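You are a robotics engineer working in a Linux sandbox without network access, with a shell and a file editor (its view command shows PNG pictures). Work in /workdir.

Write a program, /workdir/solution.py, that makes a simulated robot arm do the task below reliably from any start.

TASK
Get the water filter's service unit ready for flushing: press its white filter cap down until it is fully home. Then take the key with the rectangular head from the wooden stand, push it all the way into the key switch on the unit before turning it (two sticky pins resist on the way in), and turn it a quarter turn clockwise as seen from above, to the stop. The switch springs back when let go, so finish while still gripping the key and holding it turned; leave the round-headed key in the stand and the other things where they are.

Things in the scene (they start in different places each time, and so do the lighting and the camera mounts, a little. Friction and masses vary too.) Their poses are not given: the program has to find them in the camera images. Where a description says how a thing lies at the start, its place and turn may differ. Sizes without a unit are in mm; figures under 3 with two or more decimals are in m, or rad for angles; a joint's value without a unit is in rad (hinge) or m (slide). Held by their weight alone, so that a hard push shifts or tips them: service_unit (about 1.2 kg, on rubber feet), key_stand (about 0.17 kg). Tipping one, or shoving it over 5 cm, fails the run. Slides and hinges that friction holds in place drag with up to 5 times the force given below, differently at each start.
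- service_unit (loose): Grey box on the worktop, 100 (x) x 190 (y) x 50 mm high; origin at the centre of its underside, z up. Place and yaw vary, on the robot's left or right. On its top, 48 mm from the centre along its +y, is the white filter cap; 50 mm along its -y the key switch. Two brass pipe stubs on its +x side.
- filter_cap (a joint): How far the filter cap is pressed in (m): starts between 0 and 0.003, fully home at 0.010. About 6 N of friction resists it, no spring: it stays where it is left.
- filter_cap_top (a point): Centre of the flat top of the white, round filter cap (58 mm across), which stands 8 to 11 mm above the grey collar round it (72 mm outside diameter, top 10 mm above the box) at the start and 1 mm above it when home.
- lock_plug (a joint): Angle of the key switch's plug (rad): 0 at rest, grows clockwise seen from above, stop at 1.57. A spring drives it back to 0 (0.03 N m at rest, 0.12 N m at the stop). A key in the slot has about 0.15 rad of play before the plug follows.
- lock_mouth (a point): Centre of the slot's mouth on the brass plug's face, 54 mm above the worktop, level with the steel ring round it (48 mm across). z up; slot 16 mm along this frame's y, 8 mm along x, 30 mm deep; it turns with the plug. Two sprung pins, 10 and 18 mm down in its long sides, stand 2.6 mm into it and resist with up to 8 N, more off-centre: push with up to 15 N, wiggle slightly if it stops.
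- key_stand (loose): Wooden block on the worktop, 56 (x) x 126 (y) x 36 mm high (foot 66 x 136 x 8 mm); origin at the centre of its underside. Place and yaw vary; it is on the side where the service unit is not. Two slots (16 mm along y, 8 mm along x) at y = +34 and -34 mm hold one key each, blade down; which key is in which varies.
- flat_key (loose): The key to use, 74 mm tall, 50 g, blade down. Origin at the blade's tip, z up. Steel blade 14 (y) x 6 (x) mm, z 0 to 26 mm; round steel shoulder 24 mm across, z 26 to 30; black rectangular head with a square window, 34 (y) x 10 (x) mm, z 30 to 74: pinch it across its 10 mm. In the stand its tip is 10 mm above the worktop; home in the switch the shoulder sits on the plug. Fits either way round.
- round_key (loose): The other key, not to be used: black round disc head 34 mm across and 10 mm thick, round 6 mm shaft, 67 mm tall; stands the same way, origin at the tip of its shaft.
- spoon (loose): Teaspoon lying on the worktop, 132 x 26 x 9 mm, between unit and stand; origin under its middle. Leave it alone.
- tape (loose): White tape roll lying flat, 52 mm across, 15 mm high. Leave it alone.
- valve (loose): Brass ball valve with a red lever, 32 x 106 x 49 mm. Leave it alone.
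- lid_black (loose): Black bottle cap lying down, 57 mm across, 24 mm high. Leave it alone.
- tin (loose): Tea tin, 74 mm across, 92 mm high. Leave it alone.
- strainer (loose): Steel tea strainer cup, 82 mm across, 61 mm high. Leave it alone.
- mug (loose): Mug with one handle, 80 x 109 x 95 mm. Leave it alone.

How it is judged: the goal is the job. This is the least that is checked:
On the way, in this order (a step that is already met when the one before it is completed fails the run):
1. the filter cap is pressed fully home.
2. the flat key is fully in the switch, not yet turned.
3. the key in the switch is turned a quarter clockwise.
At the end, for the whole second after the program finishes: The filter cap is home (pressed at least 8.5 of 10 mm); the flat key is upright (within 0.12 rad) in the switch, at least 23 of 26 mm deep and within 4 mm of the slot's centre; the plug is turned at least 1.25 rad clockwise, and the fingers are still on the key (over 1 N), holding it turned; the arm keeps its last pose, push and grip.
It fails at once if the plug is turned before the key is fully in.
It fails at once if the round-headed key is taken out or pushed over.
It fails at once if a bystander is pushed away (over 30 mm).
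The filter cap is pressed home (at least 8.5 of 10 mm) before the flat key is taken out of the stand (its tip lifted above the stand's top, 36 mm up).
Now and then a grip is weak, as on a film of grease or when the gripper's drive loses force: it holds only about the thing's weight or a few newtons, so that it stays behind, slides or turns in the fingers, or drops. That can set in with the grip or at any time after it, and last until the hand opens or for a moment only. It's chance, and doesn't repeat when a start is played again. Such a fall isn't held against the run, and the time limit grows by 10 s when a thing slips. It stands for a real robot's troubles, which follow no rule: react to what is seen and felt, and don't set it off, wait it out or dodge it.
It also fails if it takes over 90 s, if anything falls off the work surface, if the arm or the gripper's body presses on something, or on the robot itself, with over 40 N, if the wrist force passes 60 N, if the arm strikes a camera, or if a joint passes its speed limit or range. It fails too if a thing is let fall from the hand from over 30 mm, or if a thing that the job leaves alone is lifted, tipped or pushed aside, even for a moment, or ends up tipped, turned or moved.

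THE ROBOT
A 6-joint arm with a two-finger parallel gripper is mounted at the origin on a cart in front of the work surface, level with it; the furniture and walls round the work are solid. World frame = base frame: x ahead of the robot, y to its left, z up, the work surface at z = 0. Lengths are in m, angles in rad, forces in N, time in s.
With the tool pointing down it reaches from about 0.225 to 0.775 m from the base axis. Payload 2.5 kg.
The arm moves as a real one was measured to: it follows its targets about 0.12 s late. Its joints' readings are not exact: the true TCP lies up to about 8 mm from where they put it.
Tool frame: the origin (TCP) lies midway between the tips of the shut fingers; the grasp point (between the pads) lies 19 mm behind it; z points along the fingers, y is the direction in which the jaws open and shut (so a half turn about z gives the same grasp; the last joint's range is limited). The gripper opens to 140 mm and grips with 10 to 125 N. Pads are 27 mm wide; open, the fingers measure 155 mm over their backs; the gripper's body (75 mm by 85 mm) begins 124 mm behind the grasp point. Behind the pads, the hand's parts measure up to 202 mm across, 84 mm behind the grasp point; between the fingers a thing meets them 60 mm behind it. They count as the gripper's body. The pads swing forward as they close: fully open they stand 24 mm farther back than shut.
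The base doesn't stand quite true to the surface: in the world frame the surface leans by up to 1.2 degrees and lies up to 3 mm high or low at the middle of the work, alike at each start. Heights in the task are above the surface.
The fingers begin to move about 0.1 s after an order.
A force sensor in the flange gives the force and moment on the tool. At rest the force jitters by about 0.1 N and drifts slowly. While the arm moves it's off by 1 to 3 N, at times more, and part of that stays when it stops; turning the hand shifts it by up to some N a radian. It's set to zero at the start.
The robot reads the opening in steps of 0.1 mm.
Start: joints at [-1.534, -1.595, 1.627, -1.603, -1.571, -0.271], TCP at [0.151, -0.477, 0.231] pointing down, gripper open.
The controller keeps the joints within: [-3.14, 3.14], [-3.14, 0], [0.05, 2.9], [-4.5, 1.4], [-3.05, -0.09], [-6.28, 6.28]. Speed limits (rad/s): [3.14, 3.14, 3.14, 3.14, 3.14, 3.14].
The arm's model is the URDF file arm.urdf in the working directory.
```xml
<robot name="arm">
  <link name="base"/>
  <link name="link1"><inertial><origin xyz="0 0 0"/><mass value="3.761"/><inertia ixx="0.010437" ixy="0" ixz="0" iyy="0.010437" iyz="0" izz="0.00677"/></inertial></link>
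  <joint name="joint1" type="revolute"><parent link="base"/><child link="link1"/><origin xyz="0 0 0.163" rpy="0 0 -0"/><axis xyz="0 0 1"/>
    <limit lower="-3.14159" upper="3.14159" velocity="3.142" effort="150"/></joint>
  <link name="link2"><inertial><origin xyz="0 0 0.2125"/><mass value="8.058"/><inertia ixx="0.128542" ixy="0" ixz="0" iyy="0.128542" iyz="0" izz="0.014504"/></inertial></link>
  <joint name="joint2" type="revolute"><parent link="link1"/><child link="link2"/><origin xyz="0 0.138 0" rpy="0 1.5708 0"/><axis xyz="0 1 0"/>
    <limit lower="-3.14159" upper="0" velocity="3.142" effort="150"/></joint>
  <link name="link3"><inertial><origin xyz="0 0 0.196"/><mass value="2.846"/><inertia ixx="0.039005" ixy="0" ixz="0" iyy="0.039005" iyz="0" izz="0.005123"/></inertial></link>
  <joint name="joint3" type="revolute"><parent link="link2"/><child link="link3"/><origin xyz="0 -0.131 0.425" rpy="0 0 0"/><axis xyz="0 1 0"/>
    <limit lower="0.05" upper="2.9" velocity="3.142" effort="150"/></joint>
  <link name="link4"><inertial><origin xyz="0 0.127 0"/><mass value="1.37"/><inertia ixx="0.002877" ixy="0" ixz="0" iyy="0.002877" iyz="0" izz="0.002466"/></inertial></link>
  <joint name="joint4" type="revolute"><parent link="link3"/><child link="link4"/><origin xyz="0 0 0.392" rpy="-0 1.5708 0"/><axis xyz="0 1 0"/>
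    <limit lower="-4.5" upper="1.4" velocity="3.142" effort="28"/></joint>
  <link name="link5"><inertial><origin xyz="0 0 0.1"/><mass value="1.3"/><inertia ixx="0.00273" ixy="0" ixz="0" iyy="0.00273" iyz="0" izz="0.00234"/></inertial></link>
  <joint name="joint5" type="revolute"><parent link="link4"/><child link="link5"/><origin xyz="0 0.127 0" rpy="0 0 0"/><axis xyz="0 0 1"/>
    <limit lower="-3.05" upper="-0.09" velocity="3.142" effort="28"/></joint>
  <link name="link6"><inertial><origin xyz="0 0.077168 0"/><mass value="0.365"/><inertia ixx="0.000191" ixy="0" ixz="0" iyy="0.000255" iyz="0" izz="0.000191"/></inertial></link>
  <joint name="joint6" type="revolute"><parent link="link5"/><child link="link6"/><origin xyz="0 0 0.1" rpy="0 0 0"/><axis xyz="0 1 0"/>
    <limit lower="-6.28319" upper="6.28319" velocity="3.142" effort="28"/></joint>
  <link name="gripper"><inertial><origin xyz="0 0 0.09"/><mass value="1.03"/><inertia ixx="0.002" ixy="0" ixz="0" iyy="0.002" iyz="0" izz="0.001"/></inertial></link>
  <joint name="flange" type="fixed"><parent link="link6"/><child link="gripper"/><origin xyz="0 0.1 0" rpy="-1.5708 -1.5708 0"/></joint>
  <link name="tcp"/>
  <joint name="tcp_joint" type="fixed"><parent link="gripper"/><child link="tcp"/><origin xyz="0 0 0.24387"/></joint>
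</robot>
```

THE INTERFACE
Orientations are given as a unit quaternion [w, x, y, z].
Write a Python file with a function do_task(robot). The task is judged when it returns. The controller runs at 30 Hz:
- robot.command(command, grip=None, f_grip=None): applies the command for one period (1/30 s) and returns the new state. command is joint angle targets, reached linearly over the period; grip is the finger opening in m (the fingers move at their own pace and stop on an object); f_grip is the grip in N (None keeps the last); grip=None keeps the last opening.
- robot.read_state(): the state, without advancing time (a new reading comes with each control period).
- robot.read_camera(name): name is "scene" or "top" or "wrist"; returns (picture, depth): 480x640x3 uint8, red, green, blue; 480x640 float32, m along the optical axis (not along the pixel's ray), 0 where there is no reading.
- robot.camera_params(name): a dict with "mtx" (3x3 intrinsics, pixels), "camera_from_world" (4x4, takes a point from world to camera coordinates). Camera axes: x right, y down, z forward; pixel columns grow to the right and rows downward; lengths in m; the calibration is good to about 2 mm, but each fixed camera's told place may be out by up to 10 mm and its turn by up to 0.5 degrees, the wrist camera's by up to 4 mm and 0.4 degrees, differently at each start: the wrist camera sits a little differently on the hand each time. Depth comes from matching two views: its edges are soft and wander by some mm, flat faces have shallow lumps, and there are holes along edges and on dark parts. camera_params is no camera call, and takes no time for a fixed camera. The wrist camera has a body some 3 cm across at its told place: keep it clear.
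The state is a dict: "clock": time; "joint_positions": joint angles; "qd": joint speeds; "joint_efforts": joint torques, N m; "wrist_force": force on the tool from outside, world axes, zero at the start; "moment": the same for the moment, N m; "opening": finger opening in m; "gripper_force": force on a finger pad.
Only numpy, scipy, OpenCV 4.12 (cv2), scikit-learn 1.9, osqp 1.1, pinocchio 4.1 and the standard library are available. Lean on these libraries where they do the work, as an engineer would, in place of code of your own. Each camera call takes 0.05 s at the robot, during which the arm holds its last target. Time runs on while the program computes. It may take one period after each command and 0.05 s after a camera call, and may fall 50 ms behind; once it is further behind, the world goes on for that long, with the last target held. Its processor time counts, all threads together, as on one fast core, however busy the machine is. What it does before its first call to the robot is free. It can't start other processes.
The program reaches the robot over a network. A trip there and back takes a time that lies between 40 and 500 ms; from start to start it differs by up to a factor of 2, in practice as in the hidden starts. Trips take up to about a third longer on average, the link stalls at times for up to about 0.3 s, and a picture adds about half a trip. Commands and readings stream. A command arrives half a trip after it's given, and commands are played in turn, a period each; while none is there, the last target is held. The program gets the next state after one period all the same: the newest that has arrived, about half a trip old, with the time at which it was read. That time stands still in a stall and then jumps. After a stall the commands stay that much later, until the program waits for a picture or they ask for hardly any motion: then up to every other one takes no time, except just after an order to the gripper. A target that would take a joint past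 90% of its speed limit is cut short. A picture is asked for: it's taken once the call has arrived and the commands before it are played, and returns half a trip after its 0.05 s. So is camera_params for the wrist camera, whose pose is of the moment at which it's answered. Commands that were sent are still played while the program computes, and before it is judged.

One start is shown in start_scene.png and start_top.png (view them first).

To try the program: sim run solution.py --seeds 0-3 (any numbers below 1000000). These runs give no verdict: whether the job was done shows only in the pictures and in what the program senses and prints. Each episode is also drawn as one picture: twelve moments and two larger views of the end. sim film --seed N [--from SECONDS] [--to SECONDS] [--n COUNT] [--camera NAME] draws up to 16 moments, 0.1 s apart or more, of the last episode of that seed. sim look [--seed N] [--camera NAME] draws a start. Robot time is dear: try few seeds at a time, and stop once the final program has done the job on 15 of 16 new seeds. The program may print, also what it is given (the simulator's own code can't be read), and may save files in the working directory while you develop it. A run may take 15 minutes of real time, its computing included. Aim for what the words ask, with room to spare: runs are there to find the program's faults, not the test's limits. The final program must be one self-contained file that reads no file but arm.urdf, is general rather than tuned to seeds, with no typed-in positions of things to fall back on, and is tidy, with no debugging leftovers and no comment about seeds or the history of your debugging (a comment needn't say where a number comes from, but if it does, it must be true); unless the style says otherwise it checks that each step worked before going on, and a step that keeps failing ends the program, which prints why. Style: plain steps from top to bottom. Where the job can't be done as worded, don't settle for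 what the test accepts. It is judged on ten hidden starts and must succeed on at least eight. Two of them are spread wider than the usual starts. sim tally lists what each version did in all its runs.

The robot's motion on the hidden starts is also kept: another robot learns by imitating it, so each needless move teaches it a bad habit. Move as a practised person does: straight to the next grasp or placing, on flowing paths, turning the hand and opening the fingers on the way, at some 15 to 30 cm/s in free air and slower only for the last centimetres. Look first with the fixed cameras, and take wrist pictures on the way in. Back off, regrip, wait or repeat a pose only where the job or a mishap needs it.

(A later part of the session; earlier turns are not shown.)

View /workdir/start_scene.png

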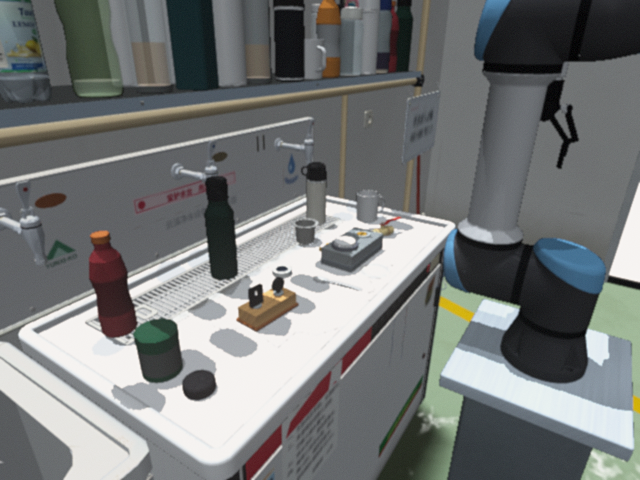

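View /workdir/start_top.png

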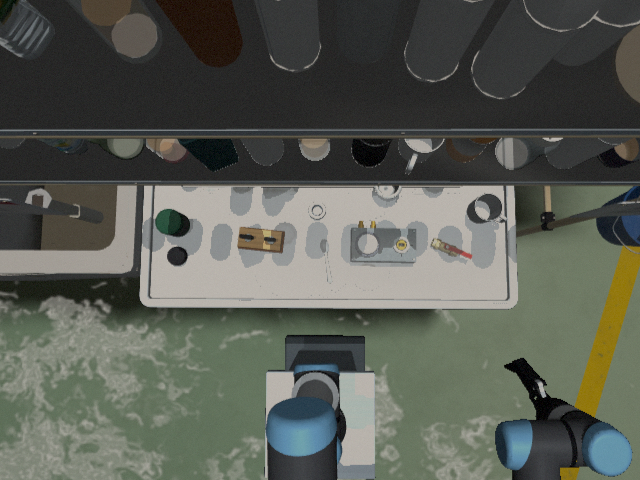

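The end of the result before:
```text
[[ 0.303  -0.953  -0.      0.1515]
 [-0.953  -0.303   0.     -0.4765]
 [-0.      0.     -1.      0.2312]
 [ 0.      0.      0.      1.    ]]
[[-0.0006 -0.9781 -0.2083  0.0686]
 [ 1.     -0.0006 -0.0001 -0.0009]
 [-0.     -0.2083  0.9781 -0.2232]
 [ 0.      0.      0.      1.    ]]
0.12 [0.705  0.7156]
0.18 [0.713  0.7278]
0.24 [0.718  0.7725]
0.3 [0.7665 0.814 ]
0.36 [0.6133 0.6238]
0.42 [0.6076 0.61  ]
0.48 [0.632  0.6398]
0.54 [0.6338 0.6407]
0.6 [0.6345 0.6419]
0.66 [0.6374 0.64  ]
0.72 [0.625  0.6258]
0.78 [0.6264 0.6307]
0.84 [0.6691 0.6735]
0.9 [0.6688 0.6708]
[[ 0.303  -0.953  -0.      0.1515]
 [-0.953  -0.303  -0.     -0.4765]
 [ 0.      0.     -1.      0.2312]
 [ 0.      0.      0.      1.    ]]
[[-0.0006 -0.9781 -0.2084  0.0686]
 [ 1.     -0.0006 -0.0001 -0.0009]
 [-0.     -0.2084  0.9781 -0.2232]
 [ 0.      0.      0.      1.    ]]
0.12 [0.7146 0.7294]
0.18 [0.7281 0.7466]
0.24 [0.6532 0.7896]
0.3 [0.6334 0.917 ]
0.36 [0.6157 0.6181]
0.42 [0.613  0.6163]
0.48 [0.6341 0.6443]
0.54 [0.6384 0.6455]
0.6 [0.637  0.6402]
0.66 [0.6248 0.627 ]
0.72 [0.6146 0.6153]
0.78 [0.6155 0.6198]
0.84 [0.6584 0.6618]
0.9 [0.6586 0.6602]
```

```bash
cd /workdir; cat > base.py <<'E'
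import cv2
import numpy as np
import pinocchio as pin
from scipy.spatial.transform import Rotation
DT=1/30
def cloud(depth, K, T):
    v, u = np.mgrid[:depth.shape[0], :depth.shape[1]]
    p = np.stack([(u - K[0, 2]) / K[0, 0] * depth, (v - K[1, 2]) / K[1, 1] * depth, depth], -1)
    return p @ T[:3, :3].T + T[:3, 3]
def fit_plane(p):
    c=np.array([0,0,np.median(p[:,2])]); A=np.c_[p[:,:2],np.ones(len(p))]
    for tol in (.015,.008,.004,.003):
        k=abs(A@c-p[:,2])<tol
        c=np.linalg.lstsq(A[k],p[k,2],rcond=None)[0]
    return c
def unit_h(x,y):
    h=np.where((abs(x)<.05)&(abs(y)<.095),.05,0.)
    r=np.hypot(x,y-.048)
    h[r<.036]=.06; h[r<.029]=.07
    return h,(abs(x)<.066)&(abs(y)<.111)
def stand_h(x,y):
    h=np.where((abs(x)<.028)&(abs(y)<.063),.036,0.)
    h[(abs(x)<.005)&(abs(abs(y)-.034)<.017)]=.06
    return h,(abs(x)<.048)&(abs(y)<.083)
def survey(im,z,p):
    P=cloud(z,p['mtx'],np.linalg.inv(p['camera_from_world']))[z>0]
    P=P[(P[:,0]>.22)&(P[:,0]<.7)&(abs(P[:,1])<.6)&(P[:,2]>-.04)&(P[:,2]<.15)]
    c=fit_plane(P[::5]); h=P[:,2]-P[:,:2]@c[:2]-c[2]
    G=.004; o=np.array([.15,-.7]); ij=np.rint((P[:,:2]-o)/G).astype(int)
    H=np.full((160,350),-1,'f4'); np.maximum.at(H,(ij[:,0],ij[:,1]),h)
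    W=(H>-1).astype('f4'); H*=W
    res=[]
    for f,yaws in((unit_h,np.arange(-180,180,4)),(stand_h,np.arange(-90,90,4))):
        best=[]
        gx,gy=np.mgrid[-32:33,-32:33]*G
        for a in np.radians(yaws):
            t,m=f(gx*np.cos(a)+gy*np.sin(a),-gx*np.sin(a)+gy*np.cos(a)); t=t.astype('f4');m=m.astype('f4')
            cc=lambda A,B:cv2.matchTemplate(A,B,cv2.TM_CCORR)
            s=(2*cc(H,t)-cc(H*H,m)-cc(W,t*t)-.3*cc(1-W,t*t))/(t*t).sum()+1
            _,v,_,l=cv2.minMaxLoc(s); best.append((v,a,o[0]+(l[1]+32)*G,o[1]+(l[0]+32)*G))
        res.append(max(best))
    return c,res
class Arm:
    def __init__(s,robot):
        s.m=pin.buildModelFromUrdf('arm.urdf');s.d=s.m.createData();s.f=s.m.getFrameId('tcp');s.r=robot
        s.s=robot.read_state();s.q=s.s['joint_positions'].copy();s.T=s.fk(s.q);s.log=[]
    def fk(s,q):
        pin.framesForwardKinematics(s.m,s.d,q);return s.d.oMf[s.f].homogeneous.copy()
    def step(s,T,**k):
        for _ in range(3):
            C=s.fk(s.q);e=np.r_[T[:3,3]-C[:3,3],pin.log3(T[:3,:3]@C[:3,:3].T)]
            s.q=s.q+np.linalg.solve(pin.computeFrameJacobian(s.m,s.d,s.q,s.f,pin.LOCAL_WORLD_ALIGNED),e)
        s.T=T;s.s=s.r.command(s.q,**k)
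        s.log.append(np.r_[s.s['clock'],T[:3,3],s.fk(s.s['joint_positions'])[:3,3],s.s['wrist_force'],s.s['moment'],s.s['opening'],s.s['gripper_force']])
    def move(s,T,dur,lift=0,**k):
        A=s.T;n=int(dur/DT);w=pin.log3(T[:3,:3]@A[:3,:3].T)
        for i in range(1,n+1):
            t=i/n;u=t**3*(10-15*t+6*t*t);X=np.eye(4);X[:3,:3]=pin.exp3(w*u)@A[:3,:3];X[:3,3]=A[:3,3]*(1-u)+T[:3,3]*u;X[2,3]+=lift*4*u*(1-u)
            s.step(X,**k)
    def hold(s,n,**k):
        for _ in range(n):s.step(s.T,**k)
def pose(p,a):
    T=np.eye(4);c,s=np.cos(a),np.sin(a);T[:3,:3]=np.array([[s,-c,0],[-c,-s,0],[0,0,-1]]).T;T[:3,3]=p;return T
E
python - <<'E'
from base import *
import pickle,time
for f in('s0','s1'):
  d=pickle.load(open(f'data/{f}.pkl','rb'));t=time.time();print(survey(*d['top']),time.time()-t)
E
cat base.py > exp1.py; cat >> exp1.py <<'E'
import pickle
def do_task(robot):
    A=Arm(robot);D={}
    for n in('top','scene'):D[n]=robot.read_camera(n)+(robot.camera_params(n),)
    c,(u,st)=survey(*D['top']);print(c,u,st)
    def pic(n):
        A.hold(3);D[n]=robot.read_camera('wrist')+(robot.camera_params('wrist'),);D[n+'_s']=robot.read_state()
    a=u[1];cap=np.array([u[2]-.048*np.sin(a),u[3]+.048*np.cos(a)])
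    A.move(pose([*cap,.12],a),3,grip=0.,f_grip=60);pic('cap')
    A.move(pose([*cap,.085],a),.8);A.hold(5);f0=A.s['wrist_force'][2];z=.085
    while A.s['wrist_force'][2]-f0<33 and z>.04:
        z-=.004*DT;A.step(pose([*cap,z],a))
    A.hold(12)
    A.move(pose([*cap,.12],a),.8);pic('cap2')
    a=st[1];k=np.array([st[2]+.034*np.sin(a),st[3]-.034*np.cos(a)])
    A.move(pose([*k,.13],a),2,lift=.02,grip=.04);pic('key1')
    k=np.array([st[2]-.034*np.sin(a),st[3]+.034*np.cos(a)])
    A.move(pose([*k,.13],a),1);pic('key2')
    A.move(pose([*k,.10],a),1);pic('key3')
    D['log']=np.array(A.log)
    pickle.dump(D,open('data/e%d.pkl'%int(abs(D['top'][2]['camera_from_world'][0,3])*1e7),'wb'))
E
sim run exp1.py --seeds 0-2; ls data
```

```text
(array([-0.01154509,  0.01287882,  0.00692776]), [(0.9413260221481323, np.float64(-0.2792526803190927), np.float64(0.478), np.float64(-0.07999999999999996)), (0.8096773624420166, np.float64(0.10471975511965978), np.float64(0.578), np.float64(0.20400000000000007))]) 0.8591294288635254
(array([-0.0107888 ,  0.01787984,  0.00029057]), [(0.9450615048408508, np.float64(0.20943951023931956), np.float64(0.486), np.float64(0.1160000000000001)), (0.8699614405632019, np.float64(0.17453292519943295), np.float64(0.514), np.float64(-0.17199999999999993))]) 0.7016286849975586
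seed 0: stopped at 17.77 s: the arm or the gripper's body pressed on something with over 40 N (arm wrist2 on rack_right_c4) (17.77 s, 0.35 s of it while the program computed)
  peaks (forces smoothed over 0.04 s; joint_speed as a share of its limit): {'wrist_N': 55.56, 'joint_speed': 0.38}
  printed:
    [-0.01154509  0.01287882  0.00692776] (0.9413260221481323, np.float64(-0.2792526803190927), np.float64(0.478), np.float64(-0.07999999999999996)) (0.8096773624420166, np.float64(0.10471975511965978), np.float64(0.578), np.float64(0.20400000000000007))
seed 1: ran (21.52 s, 0.4 s of it while the program computed)
  peaks (forces smoothed over 0.04 s; joint_speed as a share of its limit): {'wrist_N': 50.97, 'joint_speed': 0.43}
  printed:
    [-0.0107888   0.01787984  0.00029057] (0.9450615048408508, np.float64(0.20943951023931956), np.float64(0.486), np.float64(0.1160000000000001)) (0.8699614405632019, np.float64(0.17453292519943295), np.float64(0.514), np.float64(-0.17199999999999993))
seed 2: ran (23.23 s, 0.37 s of it while the program computed)
  peaks (forces smoothed over 0.04 s; joint_speed as a share of its limit): {'wrist_N': 51.68, 'joint_speed': 0.29}
  printed:
    [-0.00890779  0.01430499  0.01110736] (0.9440069198608398, np.float64(-0.20943951023931956), np.float64(0.53), np.float64(-0.2919999999999999)) (0.8783000707626343, np.float64(-0.17453292519943295), np.float64(0.542), np.float64(0.268))
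seed 0 drawn, picture: /workdir/pics/film_5_0.png
seed 1 drawn, picture: /workdir/pics/film_5_1.png
seed 2 drawn, picture: /workdir/pics/film_5_2.png
3 run
e117339.pkl
e38728.pkl
s0.pkl
s1.pkl
```

View /workdir/pics/film_5_0.png

```bash
cd /workdir; mv data/e117339.pkl data/e1.pkl; mv data/e38728.pkl data/e2.pkl; cat > v3.py <<'E'
import cv2,numpy as np,pickle
np.set_printoptions(precision=4,suppress=True,linewidth=200)
rows=[]
for f in('e1','e2'):
  d=pickle.load(open(f'data/{f}.pkl','rb'))
  rows.append(np.hstack([d[n][0][...,::-1] for n in('cap','key1','key3')]))
  L=d['log'];i=np.argmax(L[:,9])
  print(L[80:96]);print(L[100:i-30:6][:,[0,3,6,7,8,9,13,14]]);print(L[i-30:i+14][:,[0,3,6,7,8,9,13,14]])
rows.append(np.hstack([cv2.applyColorMap(np.clip((d[n][1]-.12)/.25*255,0,255).astype('u1'),cv2.COLORMAP_TURBO) for n in('cap','key1','key3')]))
cv2.imwrite('pics/d.png',np.vstack(rows))
E
python v3.py
```

View /workdir/pics/d.png

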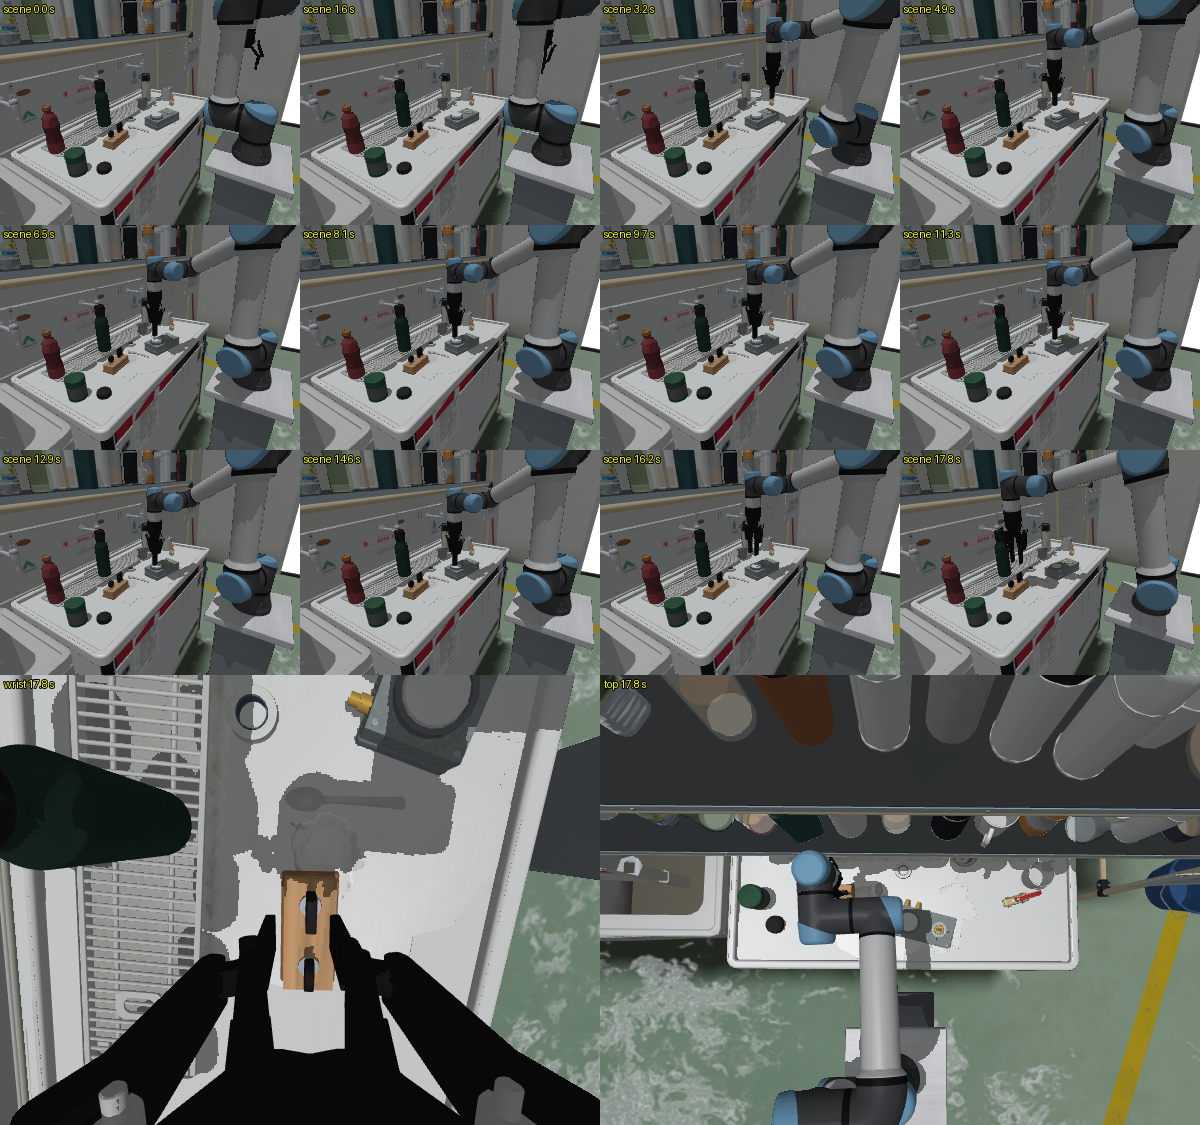

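```text
[[ 3.5     0.4732  0.1575  0.121   0.4598  0.1307  0.1256 -0.177   0.6848 -0.9015  0.0826 -0.0297  0.0049  0.      0.    ]
 [ 3.5333  0.474   0.159   0.1207  0.4622  0.1355  0.1248 -1.4604  0.3598 -0.572   0.0698 -0.0243 -0.0029  0.      0.    ]
 [ 3.5667  0.4747  0.1603  0.1205  0.4644  0.1398  0.124  -0.7544 -0.1196 -1.0266  0.0607 -0.0237 -0.0062  0.      0.    ]
 [ 3.5917  0.4752  0.1612  0.1203  0.4658  0.1427  0.1235  0.0538  0.3308 -1.2278  0.0745 -0.0289  0.0091  0.      0.    ]
 [ 3.6333  0.4755  0.1619  0.1202  0.468   0.1471  0.1227  0.2246  0.0316 -0.8521  0.0577 -0.019  -0.0081  0.      0.    ]
 [ 3.6583  0.4758  0.1624  0.1201  0.4692  0.1494  0.1223 -0.4778  0.1494 -0.8614  0.0581 -0.0178 -0.0038  0.      0.    ]
 [ 3.7     0.4759  0.1627  0.12    0.4709  0.1528  0.1217 -0.2119 -0.1564 -1.0387  0.0621 -0.0194 -0.0004  0.      0.    ]
 [ 3.725   0.476   0.1629  0.12    0.4717  0.1545  0.1214  0.4975  0.6765 -0.7145  0.0453 -0.0235 -0.0078  0.      0.    ]
 [ 3.7667  0.476   0.1629  0.12    0.473   0.157   0.121  -0.372   0.9655 -0.9653  0.0564 -0.0114 -0.0145  0.      0.    ]
 [ 3.7917  0.476   0.163   0.12    0.4736  0.1582  0.1208  0.0816  0.5396 -0.1938  0.0435 -0.0082 -0.0064  0.      0.    ]
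 [ 3.8333  0.476   0.163   0.12    0.4744  0.1598  0.1205 -0.3889  0.2112 -0.5374  0.0401  0.     -0.006   0.      0.    ]
 [ 3.8667  0.476   0.163   0.12    0.4749  0.1608  0.1204 -0.5158  0.1791 -0.2775  0.0296 -0.0009 -0.0069  0.      0.    ]
 [ 3.9     0.476   0.163   0.12    0.4753  0.1615  0.1202 -0.7922  0.0781  0.3971  0.0103  0.0044 -0.0087  0.      0.    ]
 [ 4.3083  0.476   0.163   0.12    0.476   0.163   0.12   -0.5579 -0.3847 -0.003  -0.0131  0.0142 -0.0006  0.      0.    ]
 [ 4.3333  0.476   0.163   0.1198  0.476   0.1629  0.12   -0.385   0.0293 -0.1379 -0.011   0.0119 -0.0113  0.      0.    ]
 [ 4.3667  0.476   0.163   0.1194  0.476   0.163   0.12   -0.5691 -0.3345  0.0487 -0.0175  0.0156 -0.0174  0.      0.    ]]
[[ 4.5333  0.1127  0.1199 -0.5921  0.0322 -0.0952  0.      0.    ]
 [ 4.7417  0.0971  0.1151  0.5537  0.0112  0.7402  0.      0.    ]
 [ 4.9417  0.0862  0.1014  0.5675  0.0107  0.6046  0.      0.    ]
 [ 5.1333  0.085   0.0889  0.6228  0.4161  0.4381  0.      0.    ]
 [ 5.3417  0.0846  0.0851 -0.0909  0.3727  0.4603  0.      0.    ]
 [ 5.5417  0.0838  0.0848  0.3191  0.4968  0.9949  0.      0.    ]
 [ 5.7417  0.083   0.084  -0.5578  0.3136  0.7075  0.      0.    ]
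 [ 5.9417  0.0822  0.0832 -0.6808  0.2741  0.8071  0.      0.    ]
 [ 6.1333  0.0814  0.0824 -0.1795  0.3918  0.534   0.      0.    ]
 [ 6.3417  0.0806  0.0816 -1.1136  0.5249  0.3179  0.      0.    ]
 [ 6.5333  0.0798  0.0808 -0.4759  0.306   0.2114  0.      0.    ]
 [ 6.7417  0.079   0.08   -0.1849  0.1187  0.6887  0.      0.    ]
 [ 6.9333  0.0782  0.0792 -0.1593  0.5838  0.2495  0.      0.    ]
 [ 7.1417  0.0774  0.0784  0.0813 -0.0301  0.6035  0.      0.    ]
 [ 7.3417  0.0766  0.0776 -0.2632  0.3567  0.5533  0.      0.    ]
 [ 7.5333  0.0758  0.0768 -0.5445  0.024   0.0634  0.      0.    ]
 [ 7.7333  0.075   0.076  -0.0684  0.2129  0.891   0.      0.    ]
 [ 7.9417  0.0742  0.0752  0.228  -0.2885  0.7949  0.      0.    ]
 [ 8.1417  0.0734  0.0744  0.258   0.0856  1.0385  0.      0.    ]
 [ 8.3417  0.0726  0.0736  0.4574 -0.3514  0.7813  0.      0.    ]
 [ 8.5417  0.0718  0.0728 -0.3672  0.2055  0.5794  0.      0.    ]
 [ 8.7333  0.071   0.0721 -0.0483  0.0571  0.4034  0.      0.    ]
 [ 8.9417  0.0702  0.0712 -0.684  -0.1157  0.8275  0.      0.    ]
 [ 9.1333  0.0694  0.0705 -0.3671 -0.0339  0.495   0.      0.    ]
 [ 9.3417  0.0686  0.0696 -0.5222  0.0482  0.6057  0.      0.    ]
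 [ 9.5333  0.0678  0.0688 -0.4469  0.0125  0.4763  0.      0.    ]
 [ 9.7333  0.067   0.068  -0.0861  0.2978  0.9891  0.      0.    ]
 [ 9.9417  0.0662  0.0672 -0.6839  0.1988  0.434   0.      0.    ]
 [10.1417  0.0654  0.0664 -0.0939 -0.3527  0.7261  0.      0.    ]
 [10.3333  0.0646  0.0657 -0.7993  0.0353  3.0362  0.      1.414 ]
 [10.525   0.0638  0.0654 -4.904  -0.2518 11.6678  0.      5.5415]
 [10.7417  0.063   0.0646 -4.0975 -0.3524 11.6861  0.      5.5495]
 [10.9417  0.0622  0.0638 -4.4476 -0.0536 11.8128  0.      5.5501]
 [11.1417  0.0614  0.063  -4.3218  0.0474 11.2206  0.      5.5506]
 [11.3417  0.0606  0.0622 -4.938  -0.1952 11.2254  0.      5.5508]
 [11.5417  0.0598  0.0613 -4.918  -0.0892 11.6028  0.      5.551 ]
 [11.7417  0.059   0.0605 -4.5161 -0.2308 11.4171  0.      5.5516]
 [11.9417  0.0582  0.0597 -5.0378 -0.4954 11.4487  0.      5.5521]
 [12.125   0.0574  0.059  -4.6285 -0.5193 11.3612  0.      5.5521]
 [12.3417  0.0566  0.0581 -5.1185 -0.3651 11.4965  0.      5.5529]]
[[ 12.5083   0.0559   0.0575  -5.3963   0.115   12.2656   0.       5.5528]
 [ 12.5417   0.0558   0.0573  -5.5874   0.1092  11.8968   0.       5.5532]
 [ 12.575    0.0557   0.0572  -5.4515   0.3276  12.3803   0.       5.5535]
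 [ 12.6083   0.0555   0.0571  -5.4528   0.529   12.2576   0.       5.5533]
 [ 12.6417   0.0554   0.0569  -5.7494   0.3474  12.1764   0.       5.5535]
 [ 12.675    0.0553   0.0568  -5.204    0.6383  12.4996   0.       5.5535]
 [ 12.7083   0.0551   0.0567  -6.2668   0.3107  15.5839   0.       7.0403]
 [ 12.7417   0.055    0.0566  -7.6184   0.106   17.413    0.       8.06  ]
 [ 12.775    0.0549   0.0566  -8.446    0.4154  18.9881   0.       9.0435]
 [ 12.8      0.0547   0.0565  -8.9428   0.3579  20.7202   0.       9.7749]
 [ 12.825    0.0546   0.0565  -9.9505   0.5549  22.079    0.      10.5078]
 [ 12.8583   0.0545   0.0565 -10.907    0.1779  24.0865   0.      11.4831]
 [ 12.9083   0.0543   0.0564 -11.846    0.0633  26.5765   0.      12.9473]
 [ 12.9417   0.0542   0.0564 -12.6336  -0.0781  28.7664   0.      13.9256]
 [ 12.975    0.0541   0.0563 -13.2786  -0.3284  30.5482   0.      14.9065]
 [ 13.       0.0539   0.0563 -14.0976  -0.5325  32.2915   0.      15.6421]
 [ 13.0417   0.0538   0.0562 -15.3316  -0.2447  34.8028   0.      16.8684]
 [ 13.075    0.0538   0.0562 -16.3066   0.1437  36.8559   0.      17.8502]
 [ 13.1083   0.0538   0.0562 -17.0939  -0.1706  38.7989   0.      18.8314]
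 [ 13.1333   0.0538   0.0561 -17.7174  -0.7276  40.579    0.      19.5666]
 [ 13.1583   0.0538   0.0561 -18.6735  -0.7048  41.5466   0.      20.3029]
 [ 13.2083   0.0538   0.056  -19.8776  -0.6505  45.0689   0.      21.7726]
 [ 13.2417   0.0538   0.056  -20.3691  -0.9178  46.2875   0.0001  22.559 ]
 [ 13.275    0.0538   0.056  -21.0234  -0.7427  46.8071   0.0001  22.9206]
 [ 13.3083   0.0538   0.056  -20.7372  -0.7031  47.2962   0.0001  23.0621]
 [ 13.3333   0.0538   0.056  -21.0414  -0.5054  47.3795   0.0001  23.1201]
 [ 13.3667   0.0538   0.056  -20.643   -0.6315  47.6441   0.0001  23.1572]
 [ 13.4      0.0538   0.056  -21.0548  -0.722   47.5924   0.0001  23.1716]
 [ 13.4417   0.0538   0.056  -21.154   -0.8216  47.3617   0.0001  23.1786]
 [ 13.4667   0.0538   0.056  -20.7799  -0.6867  47.6412   0.0001  23.1795]
 [ 13.5083   0.0541   0.056  -21.2321  -0.5156  47.8397   0.0001  23.1814]
 [ 13.5333   0.0549   0.056  -21.0614  -0.6073  47.8287   0.0001  23.1824]
 [ 13.5667   0.0561   0.056  -21.0001  -0.712   47.4869   0.0001  23.1823]
 [ 13.6083   0.0581   0.056  -20.7455  -0.6026  47.4381   0.0001  23.1819]
 [ 13.6417   0.0607   0.056  -20.9638  -0.6403  47.1354   0.0001  23.0867]
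 [ 13.675    0.0639   0.056  -20.523   -0.7836  45.9448   0.0001  22.3831]
 [ 13.7083   0.0677   0.0561 -18.6516  -0.6466  40.7868   0.0001  19.9756]
 [ 13.7417   0.072    0.0562 -14.2033  -0.7203  30.6849   0.      14.8368]
 [ 13.775    0.0767   0.0565  -7.625   -0.141   14.8743   0.       7.4932]
 [ 13.8083   0.0818   0.0571   0.4501  -0.0512  -1.0134   0.       0.0146]
 [ 13.8417   0.0869   0.0583  -0.0858   0.1451  -1.8187   0.       0.    ]
 [ 13.8667   0.092    0.0597   0.3863   0.4817  -1.5775   0.       0.    ]
 [ 13.9083   0.0971   0.063    0.1033  -0.3532  -1.393    0.       0.    ]
 [ 13.9333   0.1018   0.0654  -0.2409   0.3372  -1.1253   0.       0.    ]]
[[ 3.45    0.5367 -0.247   0.121   0.519  -0.2576  0.126  -0.8864 -0.1035  0.0214  0.0314 -0.0387  0.016   0.      0.    ]
 [ 3.5083  0.5376 -0.2465  0.1207  0.5241 -0.2545  0.1245  0.0833 -0.7713  0.4575  0.0353 -0.049   0.0202  0.      0.    ]
 [ 3.525   0.5384 -0.246   0.1205  0.5254 -0.2538  0.1242  0.1289 -0.7864  0.1645  0.0275 -0.0429  0.0219  0.      0.    ]
 [ 3.5667  0.5389 -0.2457  0.1203  0.5283 -0.252   0.1233 -0.5469 -0.1174  0.1787  0.0228 -0.0397  0.0075  0.      0.    ]
 [ 3.6083  0.5394 -0.2454  0.1202  0.5309 -0.2504  0.1226 -0.6301 -1.077   0.316   0.038  -0.0338  0.0139  0.      0.    ]
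 [ 3.6333  0.5397 -0.2452  0.1201  0.5322 -0.2496  0.1223 -0.537  -0.6059  0.1011  0.033  -0.0354  0.0056  0.      0.    ]
 [ 3.6667  0.5398 -0.2451  0.12    0.5338 -0.2487  0.1218 -0.4395 -1.4352  0.35    0.0259 -0.0416  0.0204  0.      0.    ]
 [ 3.7083  0.5399 -0.2451  0.12    0.5355 -0.2477  0.1212 -0.7275 -0.6865  0.2444  0.0269 -0.0257  0.0193  0.      0.    ]
 [ 3.7417  0.54   -0.2451  0.12    0.5366 -0.247   0.1209 -0.5671 -1.0036  0.0417  0.0234 -0.0268  0.0125  0.      0.    ]
 [ 3.775   0.54   -0.245   0.12    0.5375 -0.2465  0.1207 -1.0324 -0.3805  0.5032  0.0241 -0.0169  0.0169  0.      0.    ]
 [ 3.8083  0.54   -0.245   0.12    0.5382 -0.2461  0.1205 -0.8245 -0.2041  0.439   0.0221 -0.0216  0.0148  0.      0.    ]
 [ 3.8417  0.54   -0.245   0.12    0.5388 -0.2457  0.1203 -0.9823 -0.2656  0.6973  0.0092 -0.0151  0.0152  0.      0.    ]
 [ 3.875   0.54   -0.245   0.12    0.5392 -0.2455  0.1202 -0.6783 -0.5944  0.4636  0.0131 -0.0155  0.0188  0.      0.    ]
 [ 4.2583  0.54   -0.245   0.12    0.54   -0.245   0.12   -0.5381 -1.3335  0.4827  0.0073  0.0082  0.022   0.      0.    ]
 [ 4.3167  0.54   -0.245   0.1198  0.54   -0.245   0.12   -0.8171 -0.6843  0.5925  0.0096  0.0212  0.0123  0.      0.    ]
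 [ 4.35    0.54   -0.245   0.1194  0.54   -0.245   0.12   -0.5924 -1.0342  0.4319  0.0077  0.0159  0.0229  0.      0.    ]]
[[ 4.4917  0.1127  0.12   -0.3374 -0.5869  0.7076  0.      0.    ]
 [ 4.7167  0.0971  0.1148  0.3307 -1.0256  1.2838  0.      0.    ]
 [ 4.9     0.0862  0.1021 -0.5922 -0.8748  0.0922  0.      0.    ]
 [ 5.1167  0.085   0.0885 -0.5729 -1.2879 -0.3479  0.      0.    ]
 [ 5.3167  0.0846  0.0851 -0.2164 -0.4835  0.1806  0.      0.    ]
 [ 5.5083  0.0838  0.0848 -1.0956 -0.7631  0.848   0.      0.    ]
 [ 5.6917  0.083   0.0841 -0.5278 -0.3917  0.7957  0.      0.    ]
 [ 5.9     0.0822  0.0833 -0.7437 -0.4957  0.9073  0.      0.    ]
 [ 6.0917  0.0814  0.0825 -0.7469 -0.1226  0.6238  0.      0.    ]
 [ 6.3083  0.0806  0.0816 -0.2795 -0.6377  0.2892  0.      0.    ]
 [ 6.5083  0.0798  0.0808 -0.6728 -0.8625  0.5539  0.      0.    ]
 [ 6.7083  0.079   0.0801 -0.102  -0.9522  0.0794  0.      0.    ]
 [ 6.9     0.0782  0.0793 -0.2373 -0.6276  0.3467  0.      0.    ]
 [ 7.1083  0.0774  0.0785 -0.3848 -0.7452  0.6969  0.      0.    ]
 [ 7.3083  0.0766  0.0776 -0.6564 -0.4311  0.9554  0.      0.    ]
 [ 7.5083  0.0758  0.0769 -0.5881 -0.4475  0.0825  0.      0.    ]
 [ 7.7083  0.075   0.076  -0.9051 -0.5736  0.0355  0.      0.    ]
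 [ 7.9083  0.0742  0.0753 -0.6125 -0.5772  0.0913  0.      0.    ]
 [ 8.1     0.0734  0.0745 -0.2599 -0.9481  1.0639  0.      0.    ]
 [ 8.3083  0.0726  0.0737 -0.5462 -0.3754  0.1029  0.      0.    ]
 [ 8.5083  0.0718  0.0728 -0.3883 -1.0308 -0.0051  0.      0.    ]
 [ 8.7083  0.071   0.072  -0.2898 -1.0303 -0.0481  0.      0.    ]
 [ 8.9083  0.0702  0.0713 -0.0552 -0.8096  0.2965  0.      0.    ]
 [ 9.1083  0.0694  0.0704 -0.4006 -0.557   0.2799  0.      0.    ]
 [ 9.3083  0.0686  0.0697 -0.0605 -0.8725  0.2171  0.      0.    ]
 [ 9.5167  0.0678  0.0688 -0.7083 -1.0384  0.7625  0.      0.    ]
 [ 9.6167  0.067   0.0684 -0.6619 -0.8987  0.4662  0.      0.    ]
 [ 9.9167  0.0662  0.0675 -0.5432 -1.1995  0.3378  0.      0.    ]
 [10.1     0.0654  0.0668 -0.5623 -0.6531 -0.0527  0.      0.    ]
 [10.3083  0.0646  0.066  -0.1513 -0.8772  0.1129  0.      0.    ]
 [10.5167  0.0638  0.0651 -0.3134 -0.9048 -0.1029  0.      0.    ]
 [10.7083  0.063   0.0644  0.3205 -0.5256  0.1133  0.      0.    ]
 [10.9167  0.0622  0.0635 -0.2888 -1.2685  0.4506  0.      0.    ]
 [11.1167  0.0614  0.0627 -0.4352 -0.8922  0.4405  0.      0.    ]
 [11.3083  0.0606  0.0619 -0.2599 -1.0601  1.1538  0.      0.    ]
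 [11.5083  0.0598  0.0611 -0.5401 -1.0387  0.7046  0.      0.    ]
 [11.7083  0.059   0.0603 -0.2263 -1.1377  0.5234  0.      0.    ]
 [11.9083  0.0582  0.0595 -0.0043 -0.5295  0.5493  0.      0.    ]
 [12.1167  0.0574  0.0591 -2.3553  1.0797  8.7037  0.      4.0941]
 [12.3167  0.0566  0.0586 -4.0293  1.6951 11.7879  0.      5.5359]
 [12.5083  0.0558  0.0579 -3.8621  1.6312 11.7457  0.      5.5375]
 [12.7167  0.055   0.057  -4.1811  1.8244 11.8811  0.      5.5372]
 [12.9167  0.0542  0.0562 -4.6146  1.8667 11.7634  0.      5.5374]
 [13.1167  0.0534  0.0554 -4.3962  2.1229 11.4296  0.      5.5374]
 [13.3083  0.0526  0.0547 -4.6356  2.2497 11.4943  0.      5.5371]
 [13.5     0.0518  0.0539 -4.6316  2.0685 11.8052  0.      5.5373]
 [13.7167  0.051   0.053  -4.2136  2.1506 11.5625  0.      5.5369]
 [13.9     0.0502  0.0523 -3.916   2.5737 11.342   0.      5.5365]
 [14.1     0.0494  0.0515 -4.1238  2.4644 11.4395  0.      5.5368]]
[[ 14.1417   0.0493   0.0513  -4.2212   2.8902  11.789    0.       5.5367]
 [ 14.1833   0.0491   0.0511  -4.4764   2.7497  12.061    0.       6.0665]
 [ 14.2083   0.049    0.0511  -5.237    3.1341  14.3916   0.       7.0647]
 [ 14.25     0.0489   0.051   -5.6115   3.893   16.408    0.       8.0551]
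 [ 14.2833   0.0487   0.051   -6.4206   4.2245  17.8242   0.       8.8375]
 [ 14.3167   0.0486   0.0509  -7.0032   5.1552  19.9142   0.       9.6133]
 [ 14.3417   0.0485   0.0509  -7.4545   5.4248  20.3634   0.      10.1949]
 [ 14.3833   0.0483   0.0509  -8.2891   5.4733  22.8779   0.      11.164 ]
 [ 14.4083   0.0482   0.0508  -8.4001   5.6698  24.1276   0.      11.7468]
 [ 14.4333   0.0481   0.0508  -9.245    6.0811  24.7685   0.      12.3292]
 [ 14.4833   0.0479   0.0508 -10.2235   6.8     27.504    0.      13.4956]
 [ 14.5167   0.0478   0.0507 -10.5439   7.1413  28.8144   0.      14.2736]
 [ 14.55     0.0477   0.0507 -11.3051   7.6047  30.348    0.      15.0517]
 [ 14.575    0.0475   0.0507 -11.5484   7.78    31.9612   0.      15.6352]
 [ 14.6167   0.0474   0.0506 -12.4121   8.6764  34.0175   0.      16.6066]
 [ 14.65     0.0474   0.0506 -12.6211   8.5409  35.5134   0.      17.3841]
 [ 14.6833   0.0474   0.0506 -13.2974   9.0852  36.7844   0.      18.1607]
 [ 14.7167   0.0474   0.0505 -13.5135   9.6041  38.2785   0.      18.9356]
 [ 14.7333   0.0474   0.0505 -14.4617   9.8428  39.406    0.      19.3246]
 [ 14.7833   0.0474   0.0505 -15.2581  10.4151  41.2682   0.      20.4914]
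 [ 14.8083   0.0474   0.0504 -15.6221  10.7875  42.4207   0.      21.0754]
 [ 14.85     0.0474   0.0504 -16.5019  11.1439  44.6268   0.0001  22.0476]
 [ 14.875    0.0474   0.0504 -16.7997  11.5769  45.7283   0.0001  22.599 ]
 [ 14.9167   0.0474   0.0504 -17.3536  11.6979  46.6549   0.0001  23.0613]
 [ 14.95     0.0474   0.0503 -17.3157  12.1794  47.1012   0.0001  23.1955]
 [ 14.9583   0.0474   0.0503 -17.5408  12.0075  46.9911   0.0001  23.2129]
 [ 15.0083   0.0474   0.0503 -17.315   12.0924  47.2348   0.0001  23.2679]
 [ 15.0333   0.0474   0.0503 -17.3787  11.8667  47.3294   0.0001  23.2761]
 [ 15.0833   0.0478   0.0503 -17.8088  11.939   47.2103   0.0001  23.2831]
 [ 15.1167   0.0486   0.0503 -17.7527  12.0784  47.2764   0.0001  23.2836]
 [ 15.15     0.05     0.0503 -17.7298  12.1968  47.6125   0.0001  23.287 ]
 [ 15.1833   0.0521   0.0503 -17.385   12.1389  47.1544   0.0001  23.2847]
 [ 15.2083   0.0549   0.0503 -17.2522  12.0872  47.2767   0.0001  23.2667]
 [ 15.2417   0.0585   0.0503 -17.3795  11.8679  46.7305   0.0001  23.0032]
 [ 15.275    0.0626   0.0504 -16.7081  11.2563  43.8861   0.0001  21.7325]
 [ 15.3083   0.0674   0.0505 -14.3876   9.9982  37.481    0.      18.4523]
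 [ 15.35     0.0726   0.0508  -9.7599   6.1325  21.0494   0.      10.6385]
 [ 15.3833   0.0781   0.0512  -3.2926   2.0495   4.1748   0.       2.1015]
 [ 15.4083   0.0837   0.0518   0.108   -0.6998  -0.7669   0.       0.    ]
 [ 15.4417   0.0893   0.0534  -0.141   -0.3765  -0.721    0.       0.    ]
 [ 15.475    0.0948   0.0559  -1.1976  -0.8729  -0.1661   0.       0.    ]
 [ 15.5      0.1      0.0583  -0.9163  -0.0461  -1.2755   0.       0.    ]
 [ 15.5417   0.1048   0.0631  -0.9058  -0.8651  -1.3572   0.       0.    ]
 [ 15.575    0.1089   0.0676  -1.0124  -0.3322  -0.853    0.       0.    ]]
```

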